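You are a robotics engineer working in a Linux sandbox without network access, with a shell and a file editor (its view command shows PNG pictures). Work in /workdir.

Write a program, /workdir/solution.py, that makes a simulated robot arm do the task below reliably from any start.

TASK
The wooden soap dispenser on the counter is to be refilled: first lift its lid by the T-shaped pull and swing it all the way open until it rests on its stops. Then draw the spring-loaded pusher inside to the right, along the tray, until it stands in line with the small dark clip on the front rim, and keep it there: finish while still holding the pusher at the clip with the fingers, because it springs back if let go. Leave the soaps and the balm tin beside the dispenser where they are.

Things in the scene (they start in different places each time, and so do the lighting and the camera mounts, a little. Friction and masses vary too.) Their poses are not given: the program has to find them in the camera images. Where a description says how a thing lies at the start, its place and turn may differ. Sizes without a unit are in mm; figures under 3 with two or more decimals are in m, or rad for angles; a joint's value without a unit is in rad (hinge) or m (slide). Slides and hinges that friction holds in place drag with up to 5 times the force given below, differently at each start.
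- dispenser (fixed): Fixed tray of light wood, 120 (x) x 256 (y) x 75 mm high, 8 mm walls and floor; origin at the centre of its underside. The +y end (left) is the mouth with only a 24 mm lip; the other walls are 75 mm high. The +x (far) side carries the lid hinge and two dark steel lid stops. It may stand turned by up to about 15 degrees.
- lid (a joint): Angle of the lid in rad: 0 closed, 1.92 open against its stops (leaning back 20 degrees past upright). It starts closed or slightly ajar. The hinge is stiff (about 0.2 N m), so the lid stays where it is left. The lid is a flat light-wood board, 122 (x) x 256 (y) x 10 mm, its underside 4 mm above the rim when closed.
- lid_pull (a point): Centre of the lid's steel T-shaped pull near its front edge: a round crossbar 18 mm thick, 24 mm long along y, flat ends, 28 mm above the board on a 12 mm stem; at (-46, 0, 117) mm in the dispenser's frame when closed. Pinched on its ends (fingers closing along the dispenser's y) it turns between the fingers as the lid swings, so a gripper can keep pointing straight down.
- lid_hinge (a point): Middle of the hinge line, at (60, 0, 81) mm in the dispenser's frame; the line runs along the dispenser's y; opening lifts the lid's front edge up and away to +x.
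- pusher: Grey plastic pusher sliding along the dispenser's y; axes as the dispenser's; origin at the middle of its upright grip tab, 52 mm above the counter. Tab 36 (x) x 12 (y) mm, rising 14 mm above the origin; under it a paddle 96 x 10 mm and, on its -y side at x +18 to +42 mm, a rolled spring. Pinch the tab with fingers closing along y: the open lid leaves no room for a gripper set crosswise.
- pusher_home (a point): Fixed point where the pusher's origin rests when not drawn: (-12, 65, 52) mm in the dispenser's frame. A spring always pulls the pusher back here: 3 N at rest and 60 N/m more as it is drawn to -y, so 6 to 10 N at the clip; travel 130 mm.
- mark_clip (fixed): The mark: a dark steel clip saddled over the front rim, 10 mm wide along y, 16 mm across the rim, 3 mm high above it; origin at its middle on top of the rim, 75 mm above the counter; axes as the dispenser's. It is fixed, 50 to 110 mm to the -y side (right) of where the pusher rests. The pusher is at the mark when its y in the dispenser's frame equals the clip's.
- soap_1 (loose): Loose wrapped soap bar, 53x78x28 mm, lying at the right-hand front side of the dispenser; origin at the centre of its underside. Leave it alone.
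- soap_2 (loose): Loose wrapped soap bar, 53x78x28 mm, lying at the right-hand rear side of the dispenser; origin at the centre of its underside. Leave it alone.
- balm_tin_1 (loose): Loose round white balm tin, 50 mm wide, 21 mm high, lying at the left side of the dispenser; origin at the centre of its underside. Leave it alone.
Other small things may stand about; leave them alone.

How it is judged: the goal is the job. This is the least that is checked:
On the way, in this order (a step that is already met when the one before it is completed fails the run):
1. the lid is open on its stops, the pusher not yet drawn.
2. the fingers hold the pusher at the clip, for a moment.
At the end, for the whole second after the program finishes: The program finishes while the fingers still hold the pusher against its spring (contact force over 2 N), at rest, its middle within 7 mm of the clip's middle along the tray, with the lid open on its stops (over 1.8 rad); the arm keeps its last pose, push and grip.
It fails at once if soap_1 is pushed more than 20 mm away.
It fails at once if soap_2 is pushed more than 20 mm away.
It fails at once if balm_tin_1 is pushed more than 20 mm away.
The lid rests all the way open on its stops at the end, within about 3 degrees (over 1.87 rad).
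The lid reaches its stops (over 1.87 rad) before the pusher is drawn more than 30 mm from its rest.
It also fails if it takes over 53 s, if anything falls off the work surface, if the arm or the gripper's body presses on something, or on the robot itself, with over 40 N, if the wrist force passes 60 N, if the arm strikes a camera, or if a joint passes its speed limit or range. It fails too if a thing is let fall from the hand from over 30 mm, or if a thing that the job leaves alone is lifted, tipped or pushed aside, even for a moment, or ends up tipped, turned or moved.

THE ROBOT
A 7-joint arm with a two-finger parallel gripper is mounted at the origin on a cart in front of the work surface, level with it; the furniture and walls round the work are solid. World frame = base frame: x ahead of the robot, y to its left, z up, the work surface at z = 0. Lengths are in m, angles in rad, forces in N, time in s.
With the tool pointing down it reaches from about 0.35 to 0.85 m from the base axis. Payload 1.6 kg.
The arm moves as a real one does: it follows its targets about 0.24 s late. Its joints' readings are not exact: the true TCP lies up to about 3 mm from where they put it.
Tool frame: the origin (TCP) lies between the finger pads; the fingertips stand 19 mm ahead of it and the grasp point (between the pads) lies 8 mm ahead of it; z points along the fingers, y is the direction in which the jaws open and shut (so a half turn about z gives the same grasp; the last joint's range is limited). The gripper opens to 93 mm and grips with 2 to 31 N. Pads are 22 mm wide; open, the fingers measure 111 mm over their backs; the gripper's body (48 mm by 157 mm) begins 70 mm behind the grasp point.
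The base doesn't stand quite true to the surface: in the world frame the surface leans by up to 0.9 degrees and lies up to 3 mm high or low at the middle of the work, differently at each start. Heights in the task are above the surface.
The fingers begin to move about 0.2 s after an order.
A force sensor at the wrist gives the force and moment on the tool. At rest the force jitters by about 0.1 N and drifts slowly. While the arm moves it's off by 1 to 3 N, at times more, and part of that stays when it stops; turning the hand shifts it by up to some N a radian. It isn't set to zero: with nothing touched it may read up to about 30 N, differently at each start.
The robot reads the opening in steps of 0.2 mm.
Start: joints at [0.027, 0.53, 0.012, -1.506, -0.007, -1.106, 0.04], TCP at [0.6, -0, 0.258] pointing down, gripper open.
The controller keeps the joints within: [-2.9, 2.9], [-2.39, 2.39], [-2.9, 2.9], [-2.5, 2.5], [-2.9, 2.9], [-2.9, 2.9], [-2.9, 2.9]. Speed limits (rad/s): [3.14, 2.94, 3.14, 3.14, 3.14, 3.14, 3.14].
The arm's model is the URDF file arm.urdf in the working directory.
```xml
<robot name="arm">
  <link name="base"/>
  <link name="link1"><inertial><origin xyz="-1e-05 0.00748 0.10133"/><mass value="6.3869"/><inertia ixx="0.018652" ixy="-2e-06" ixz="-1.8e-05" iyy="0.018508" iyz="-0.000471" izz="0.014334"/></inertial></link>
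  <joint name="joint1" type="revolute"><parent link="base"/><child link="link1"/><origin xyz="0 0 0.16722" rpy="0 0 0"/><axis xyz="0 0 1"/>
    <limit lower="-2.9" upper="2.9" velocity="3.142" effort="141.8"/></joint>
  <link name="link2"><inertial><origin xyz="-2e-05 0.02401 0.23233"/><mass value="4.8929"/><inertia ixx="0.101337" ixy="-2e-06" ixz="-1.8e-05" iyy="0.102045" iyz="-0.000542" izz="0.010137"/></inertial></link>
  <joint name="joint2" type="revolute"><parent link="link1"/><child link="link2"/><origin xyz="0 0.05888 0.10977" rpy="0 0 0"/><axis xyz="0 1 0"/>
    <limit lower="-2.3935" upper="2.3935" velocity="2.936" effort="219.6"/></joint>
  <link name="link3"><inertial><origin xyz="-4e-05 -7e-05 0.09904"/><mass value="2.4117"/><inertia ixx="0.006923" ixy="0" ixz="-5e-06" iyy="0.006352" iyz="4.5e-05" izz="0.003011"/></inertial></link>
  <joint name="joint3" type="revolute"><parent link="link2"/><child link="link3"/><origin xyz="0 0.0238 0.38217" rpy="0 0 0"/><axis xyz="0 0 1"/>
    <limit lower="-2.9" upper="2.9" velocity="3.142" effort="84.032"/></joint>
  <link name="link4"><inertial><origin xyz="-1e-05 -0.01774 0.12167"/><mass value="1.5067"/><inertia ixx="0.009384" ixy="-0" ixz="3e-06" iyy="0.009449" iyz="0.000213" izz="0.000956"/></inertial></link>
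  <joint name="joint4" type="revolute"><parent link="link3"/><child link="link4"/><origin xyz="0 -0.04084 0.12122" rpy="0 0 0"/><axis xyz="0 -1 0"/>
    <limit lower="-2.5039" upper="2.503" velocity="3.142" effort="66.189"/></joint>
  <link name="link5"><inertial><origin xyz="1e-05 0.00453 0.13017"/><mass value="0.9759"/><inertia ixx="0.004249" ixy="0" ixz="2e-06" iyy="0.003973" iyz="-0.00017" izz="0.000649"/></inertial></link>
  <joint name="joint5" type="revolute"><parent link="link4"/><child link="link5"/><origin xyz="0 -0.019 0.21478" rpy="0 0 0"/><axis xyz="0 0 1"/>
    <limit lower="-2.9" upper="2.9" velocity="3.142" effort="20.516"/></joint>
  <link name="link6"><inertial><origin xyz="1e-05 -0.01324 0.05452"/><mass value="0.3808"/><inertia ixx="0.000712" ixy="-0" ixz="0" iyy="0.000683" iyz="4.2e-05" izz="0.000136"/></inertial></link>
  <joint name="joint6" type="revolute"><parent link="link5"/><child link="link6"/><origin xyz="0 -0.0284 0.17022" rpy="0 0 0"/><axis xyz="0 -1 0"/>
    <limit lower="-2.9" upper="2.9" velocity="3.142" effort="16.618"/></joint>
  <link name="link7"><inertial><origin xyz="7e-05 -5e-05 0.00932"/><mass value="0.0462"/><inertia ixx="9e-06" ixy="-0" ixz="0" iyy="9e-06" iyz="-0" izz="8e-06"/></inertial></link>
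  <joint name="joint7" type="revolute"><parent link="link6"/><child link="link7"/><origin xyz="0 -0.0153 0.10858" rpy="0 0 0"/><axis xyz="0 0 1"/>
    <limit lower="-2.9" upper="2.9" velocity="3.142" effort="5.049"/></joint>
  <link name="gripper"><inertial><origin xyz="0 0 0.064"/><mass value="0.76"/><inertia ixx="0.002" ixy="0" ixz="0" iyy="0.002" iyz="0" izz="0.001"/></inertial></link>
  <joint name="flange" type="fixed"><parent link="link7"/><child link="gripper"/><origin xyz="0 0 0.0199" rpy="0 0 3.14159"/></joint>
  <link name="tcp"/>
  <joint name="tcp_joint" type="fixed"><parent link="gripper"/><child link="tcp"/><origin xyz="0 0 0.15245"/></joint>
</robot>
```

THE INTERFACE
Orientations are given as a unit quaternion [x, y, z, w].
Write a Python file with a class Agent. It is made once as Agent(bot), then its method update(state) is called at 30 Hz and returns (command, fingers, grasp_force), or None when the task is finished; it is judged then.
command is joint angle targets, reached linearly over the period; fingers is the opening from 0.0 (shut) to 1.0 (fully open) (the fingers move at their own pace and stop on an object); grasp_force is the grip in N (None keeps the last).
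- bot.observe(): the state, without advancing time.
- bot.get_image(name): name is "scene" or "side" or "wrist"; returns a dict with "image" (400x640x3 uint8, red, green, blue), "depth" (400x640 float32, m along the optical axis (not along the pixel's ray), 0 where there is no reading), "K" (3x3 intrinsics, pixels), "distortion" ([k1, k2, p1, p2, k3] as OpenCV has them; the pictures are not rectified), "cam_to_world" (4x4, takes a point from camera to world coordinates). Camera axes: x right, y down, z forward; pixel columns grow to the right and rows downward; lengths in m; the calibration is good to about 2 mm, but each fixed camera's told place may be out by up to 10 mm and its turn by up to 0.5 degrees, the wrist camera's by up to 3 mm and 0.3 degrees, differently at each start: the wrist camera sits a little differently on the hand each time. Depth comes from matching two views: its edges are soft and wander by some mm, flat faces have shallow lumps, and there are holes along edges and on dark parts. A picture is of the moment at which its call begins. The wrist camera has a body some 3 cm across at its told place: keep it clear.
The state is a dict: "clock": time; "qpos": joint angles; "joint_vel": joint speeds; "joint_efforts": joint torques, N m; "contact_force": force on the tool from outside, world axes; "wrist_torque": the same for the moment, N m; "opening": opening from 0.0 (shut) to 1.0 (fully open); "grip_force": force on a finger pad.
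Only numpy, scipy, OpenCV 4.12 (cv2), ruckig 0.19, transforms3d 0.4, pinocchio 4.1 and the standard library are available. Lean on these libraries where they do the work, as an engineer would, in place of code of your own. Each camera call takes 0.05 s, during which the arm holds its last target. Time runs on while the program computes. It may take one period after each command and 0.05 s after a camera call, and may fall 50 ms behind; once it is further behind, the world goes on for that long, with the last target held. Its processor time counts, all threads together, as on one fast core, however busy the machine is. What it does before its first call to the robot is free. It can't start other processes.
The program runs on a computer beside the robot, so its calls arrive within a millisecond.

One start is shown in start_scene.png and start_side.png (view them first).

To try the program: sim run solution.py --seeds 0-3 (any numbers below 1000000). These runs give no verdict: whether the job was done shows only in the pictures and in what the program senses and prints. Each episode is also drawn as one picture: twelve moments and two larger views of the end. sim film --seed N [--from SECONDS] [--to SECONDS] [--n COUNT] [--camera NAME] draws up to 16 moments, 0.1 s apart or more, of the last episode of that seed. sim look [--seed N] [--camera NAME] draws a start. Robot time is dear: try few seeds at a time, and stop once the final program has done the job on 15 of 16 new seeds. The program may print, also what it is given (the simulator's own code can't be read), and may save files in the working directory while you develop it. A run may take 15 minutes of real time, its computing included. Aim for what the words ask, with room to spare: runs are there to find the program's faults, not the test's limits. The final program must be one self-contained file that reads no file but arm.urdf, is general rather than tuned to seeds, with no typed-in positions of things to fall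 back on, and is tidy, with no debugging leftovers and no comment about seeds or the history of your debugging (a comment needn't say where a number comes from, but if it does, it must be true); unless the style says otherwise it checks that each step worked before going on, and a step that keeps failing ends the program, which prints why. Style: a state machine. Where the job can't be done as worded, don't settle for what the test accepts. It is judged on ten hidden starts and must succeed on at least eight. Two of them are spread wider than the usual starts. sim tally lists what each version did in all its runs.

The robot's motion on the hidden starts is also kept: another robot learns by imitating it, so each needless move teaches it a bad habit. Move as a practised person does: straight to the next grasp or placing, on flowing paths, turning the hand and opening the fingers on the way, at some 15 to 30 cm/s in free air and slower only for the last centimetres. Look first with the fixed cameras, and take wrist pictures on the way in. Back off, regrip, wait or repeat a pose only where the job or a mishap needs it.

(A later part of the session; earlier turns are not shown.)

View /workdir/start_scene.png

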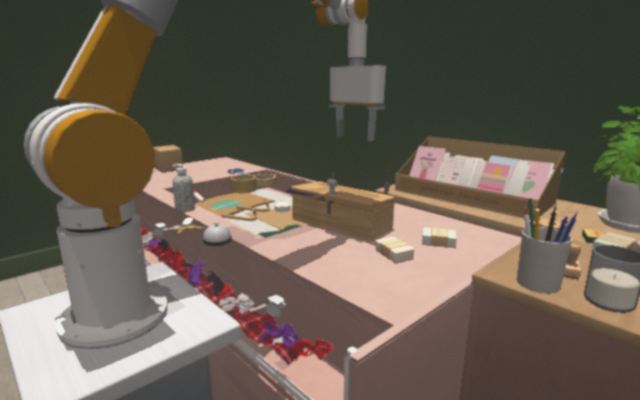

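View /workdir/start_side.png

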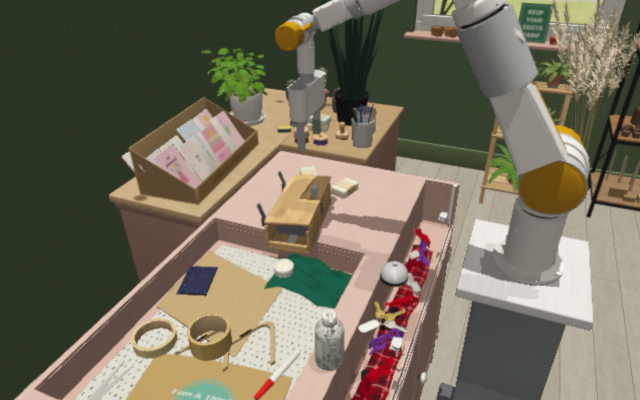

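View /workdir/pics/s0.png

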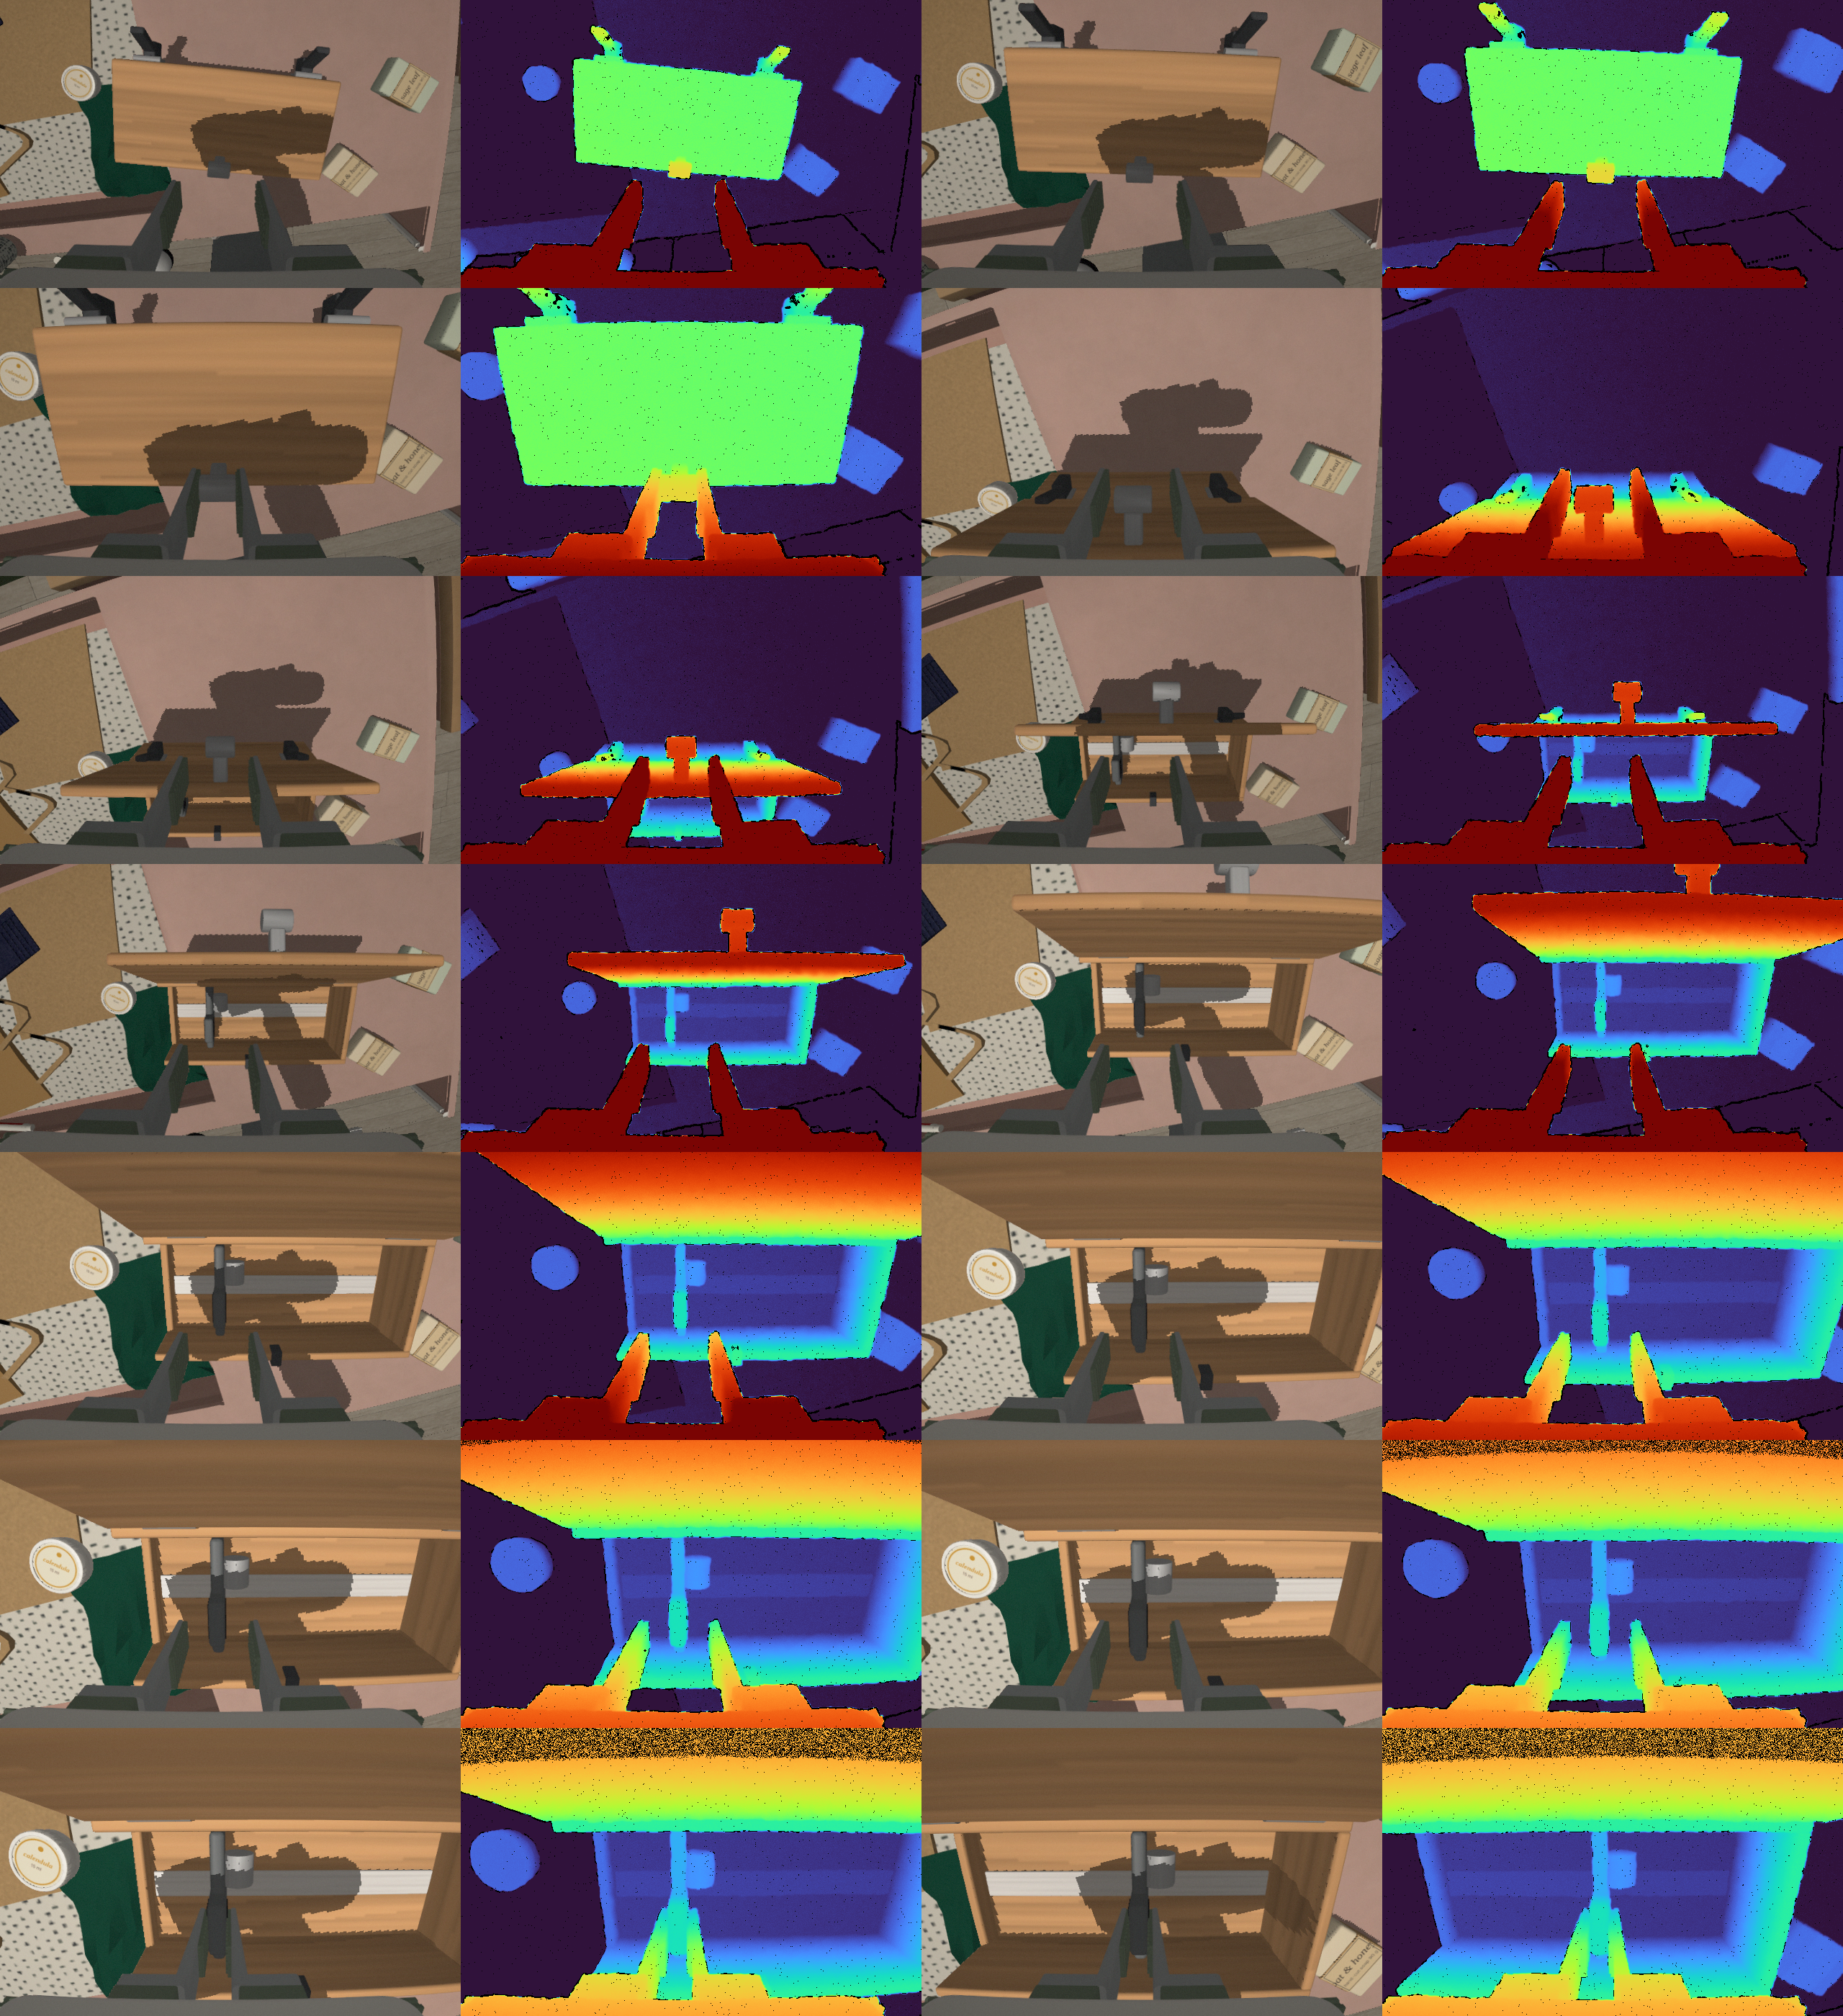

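```bash
cd /workdir; cat > t3.py <<'E'
import pickle,glob,sys,numpy as np,cv2
from part1 import *
from scipy.optimize import least_squares
from scipy import signal
np.set_printoptions(precision=2,suppress=True,linewidth=200)
fs=sorted(glob.glob('data/run*'))
strips=[]
for k,f in enumerate(fs[-2:]):
    log,shots,fr=pickle.load(open(f,'rb'));F=Frame(*fr)
    L=[l for l in log if l[0]=='cross']
    t=np.array([l[1]['clock'] for l in L]);P=np.array([l[2] for l in L]);H=np.array([l[3] for l in L])
    dt=np.diff(t);tt=np.arange(t[0],t[-1],.002)
    tk=np.r_[t[0],np.column_stack([t[1:]-1/30,t[1:]]).ravel()];Pk=np.vstack([P[0],np.stack([np.vstack([P[0],P[:-2]]),P[:-1]],1).reshape(-1,3)])
    U=np.array([np.interp(tt,tk+np.arange(len(tk))*1e-7,c) for c in Pk.T]).T-P[0]
    def sim(p):
        b,a,_=signal.cont2discrete(([1],[p[2]*1e-2,p[1],1]),.002,'bilinear');Y=signal.lfilter(b[0],a,U,axis=0)
        return np.array([np.interp(t-p[0],tt,c) for c in Y.T]).T+P[0]
    r=least_squares(lambda p:(sim(p)-H).ravel()*1e3,[.1,.14,.3]);print('delay,a1,a2',r.x.round(4).tolist(),np.abs(r.fun).max(),r.fun.std(),'var',r.x[1]**2-2e-2*r.x[2])
    for ph,n,ck,sh,h,_ in shots:
        if ph in('reach','grip'):continue
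        v=View(sh);l=F.to_local(v.points[v.valid]);m=(l-HINGE)@pin.rpy.rpyToMatrix(0,LID_OPEN,0)
        b=(m[:,0]<-.03)&(m[:,0]>-.115)&(np.abs(m[:,1])<.115)&(np.abs(m[:,2])<.02)
        out=''
        if b.sum()>100:
            c,nn=fit_plane(m[b],(.006,.003,.002));out='lid %.3f off %.1f n=%d'%(LID_OPEN+np.arctan2(nn[0],nn[2]),((c@nn)/nn[2])*1e3,b.sum())
        b=(np.abs(l[:,0])<.04)&(np.abs(l[:,1]+.12)<.012)&(np.abs(l[:,2]-.04)<.02)
        if b.sum()>30: out+=' wall %.1f'%(np.median(l[b,1])*1e3)
        b=(np.abs(l[:,0]+.008)<.012)&(l[:,1]>-.06)&(l[:,1]<.1)&(np.abs(l[:,2]-.064)<.006)
        if b.sum()>10: out+=' tab %s'%(np.percentile(l[b,1],[5,50,95])*1e3)
        print(ph,n,ck,F.to_local(h)*1e3,out)
        if n=='wrist':
            Y,X=np.meshgrid(np.arange(.1,-.1,-.00025),np.arange(-.04,-.072,-.00025));W=F.to_world(np.dstack([X,Y,X*0+.0765]).reshape(-1,3))
            px=cv2.projectPoints((W-v.eye)@v.axes,np.zeros(3),np.zeros(3),v.K,v.distortion)[0].reshape(*X.shape,2).astype(np.float32)
            im=cv2.remap(v.image[...,::-1],px,None,cv2.INTER_LINEAR);im[64,::8]=255;strips.append(im)
n=len(strips)//2
cv2.imwrite('pics/c.png',np.hstack([np.vstack(strips[:n]),np.vstack(strips[-n:])]))
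E
python3 t3.py
```

View /workdir/pics/c.png

```text
delay,a1,a2 [0.108, 0.1329, 0.2749] 2.400268277801265 0.9464422802943723 var 0.012155034405221764
release wrist 6.55 [132.49  -1.28 165.32] lid 1.887 off 7.1 n=3897
cross wrist 7.2667 [125.78   3.13 213.97] lid 1.885 off 7.3 n=1998 wall -117.9
cross wrist 7.55 [ 84.06  24.21 239.57] lid 1.798 off 16.3 n=367 wall -118.9 tab [60.38 64.09 68.71]
cross wrist 7.8333 [ 34.67  47.7  229.98] lid 1.885 off -2.9 n=1944 wall -119.6 tab [59.29 64.64 68.92]
cross wrist 8.1167 [ -0.22  61.71 191.09] lid 1.886 off -3.2 n=5761 wall -119.6 tab [60.19 65.12 70.25]
cross wrist 8.4 [-12.09  65.2  138.19] lid 1.886 off -3.3 n=12760 wall -119.8 tab [59.57 64.9  70.63]
cross wrist 8.6833 [-13.86  64.86 100.36] lid 1.886 off -3.4 n=14481 wall -119.8 tab [58.83 64.39 70.28]
cross wrist 8.9667 [-14.96  65.32  79.94] lid 1.887 off -3.4 n=15007 wall -119.9 tab [59.05 64.61 70.48]
cross wrist 9.25 [-14.7   65.53  68.62] lid 1.895 off -3.9 n=14200 wall -120.1 tab [41.05 64.8  87.08]
grip2 wrist 10.6 [-14.91  65.94  56.21] lid 1.911 off -4.5 n=12869 wall -120.1 tab [54.93 64.58 73.97]
draw wrist 12.5167 [-14.51 -10.95  56.41] lid 1.910 off -4.2 n=13444 wall -120.1 tab [-22.77 -12.37  -3.51]
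draw scene 12.5167 [-14.51 -10.95  56.41] lid 1.888 off 0.2 n=293 wall -129.2
draw side 12.5167 [-14.51 -10.95  56.41] lid 1.893 off -2.4 n=296 wall -114.9
delay,a1,a2 [0.113, 0.1321, 0.1521] 3.1033335273068507 0.9012155158050604 var 0.014417320191351758
release wrist 6.95 [132.45   1.08 165.54] lid 1.903 off 7.7 n=3722
cross wrist 7.6667 [125.8    3.07 213.89] lid 1.903 off 7.7 n=1818 wall -119.0 tab [59.51 61.97 67.1 ]
cross wrist 7.95 [ 85.3   23.69 239.88] lid 1.797 off 19.0 n=289 wall -118.6 tab [59.63 63.64 69.88]
cross wrist 8.2333 [ 36.08  47.03 230.19] lid 1.902 off -2.6 n=2055 wall -119.2 tab [59.3  63.76 69.9 ]
cross wrist 8.5167 [  1.49  60.9  191.04] lid 1.902 off -2.8 n=6013 wall -119.1 tab [60.37 65.23 70.45]
cross wrist 8.8 [-10.56  64.88 138.02] lid 1.901 off -2.9 n=13146 wall -119.2 tab [59.91 65.24 70.73]
cross wrist 9.0833 [-12.73  65.39 100.71] lid 1.902 off -3.0 n=14477 wall -119.0 tab [59.67 65.12 70.03]
cross wrist 9.3667 [-14.58  65.08  80.04] lid 1.901 off -2.9 n=14850 wall -119.0 tab [59.   64.79 70.27]
cross wrist 9.65 [-14.43  65.13  68.62] lid 1.907 off -3.3 n=14394 wall -119.0 tab [43.64 65.2  88.97]
grip2 wrist 11.0 [-14.88  64.2   56.25] lid 1.919 off -3.8 n=12653 wall -119.0 tab [55.32 65.38 74.99]
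draw wrist 12.9167 [-14.36 -11.4   56.14] lid 1.919 off -3.4 n=13101 wall -119.2 tab [-19.78 -10.02  -0.57]
draw scene 12.9167 [-14.36 -11.4   56.14] lid 1.884 off 5.0 n=241 wall -127.6
draw side 12.9167 [-14.36 -11.4   56.14] lid 1.908 off -7.5 n=255
```

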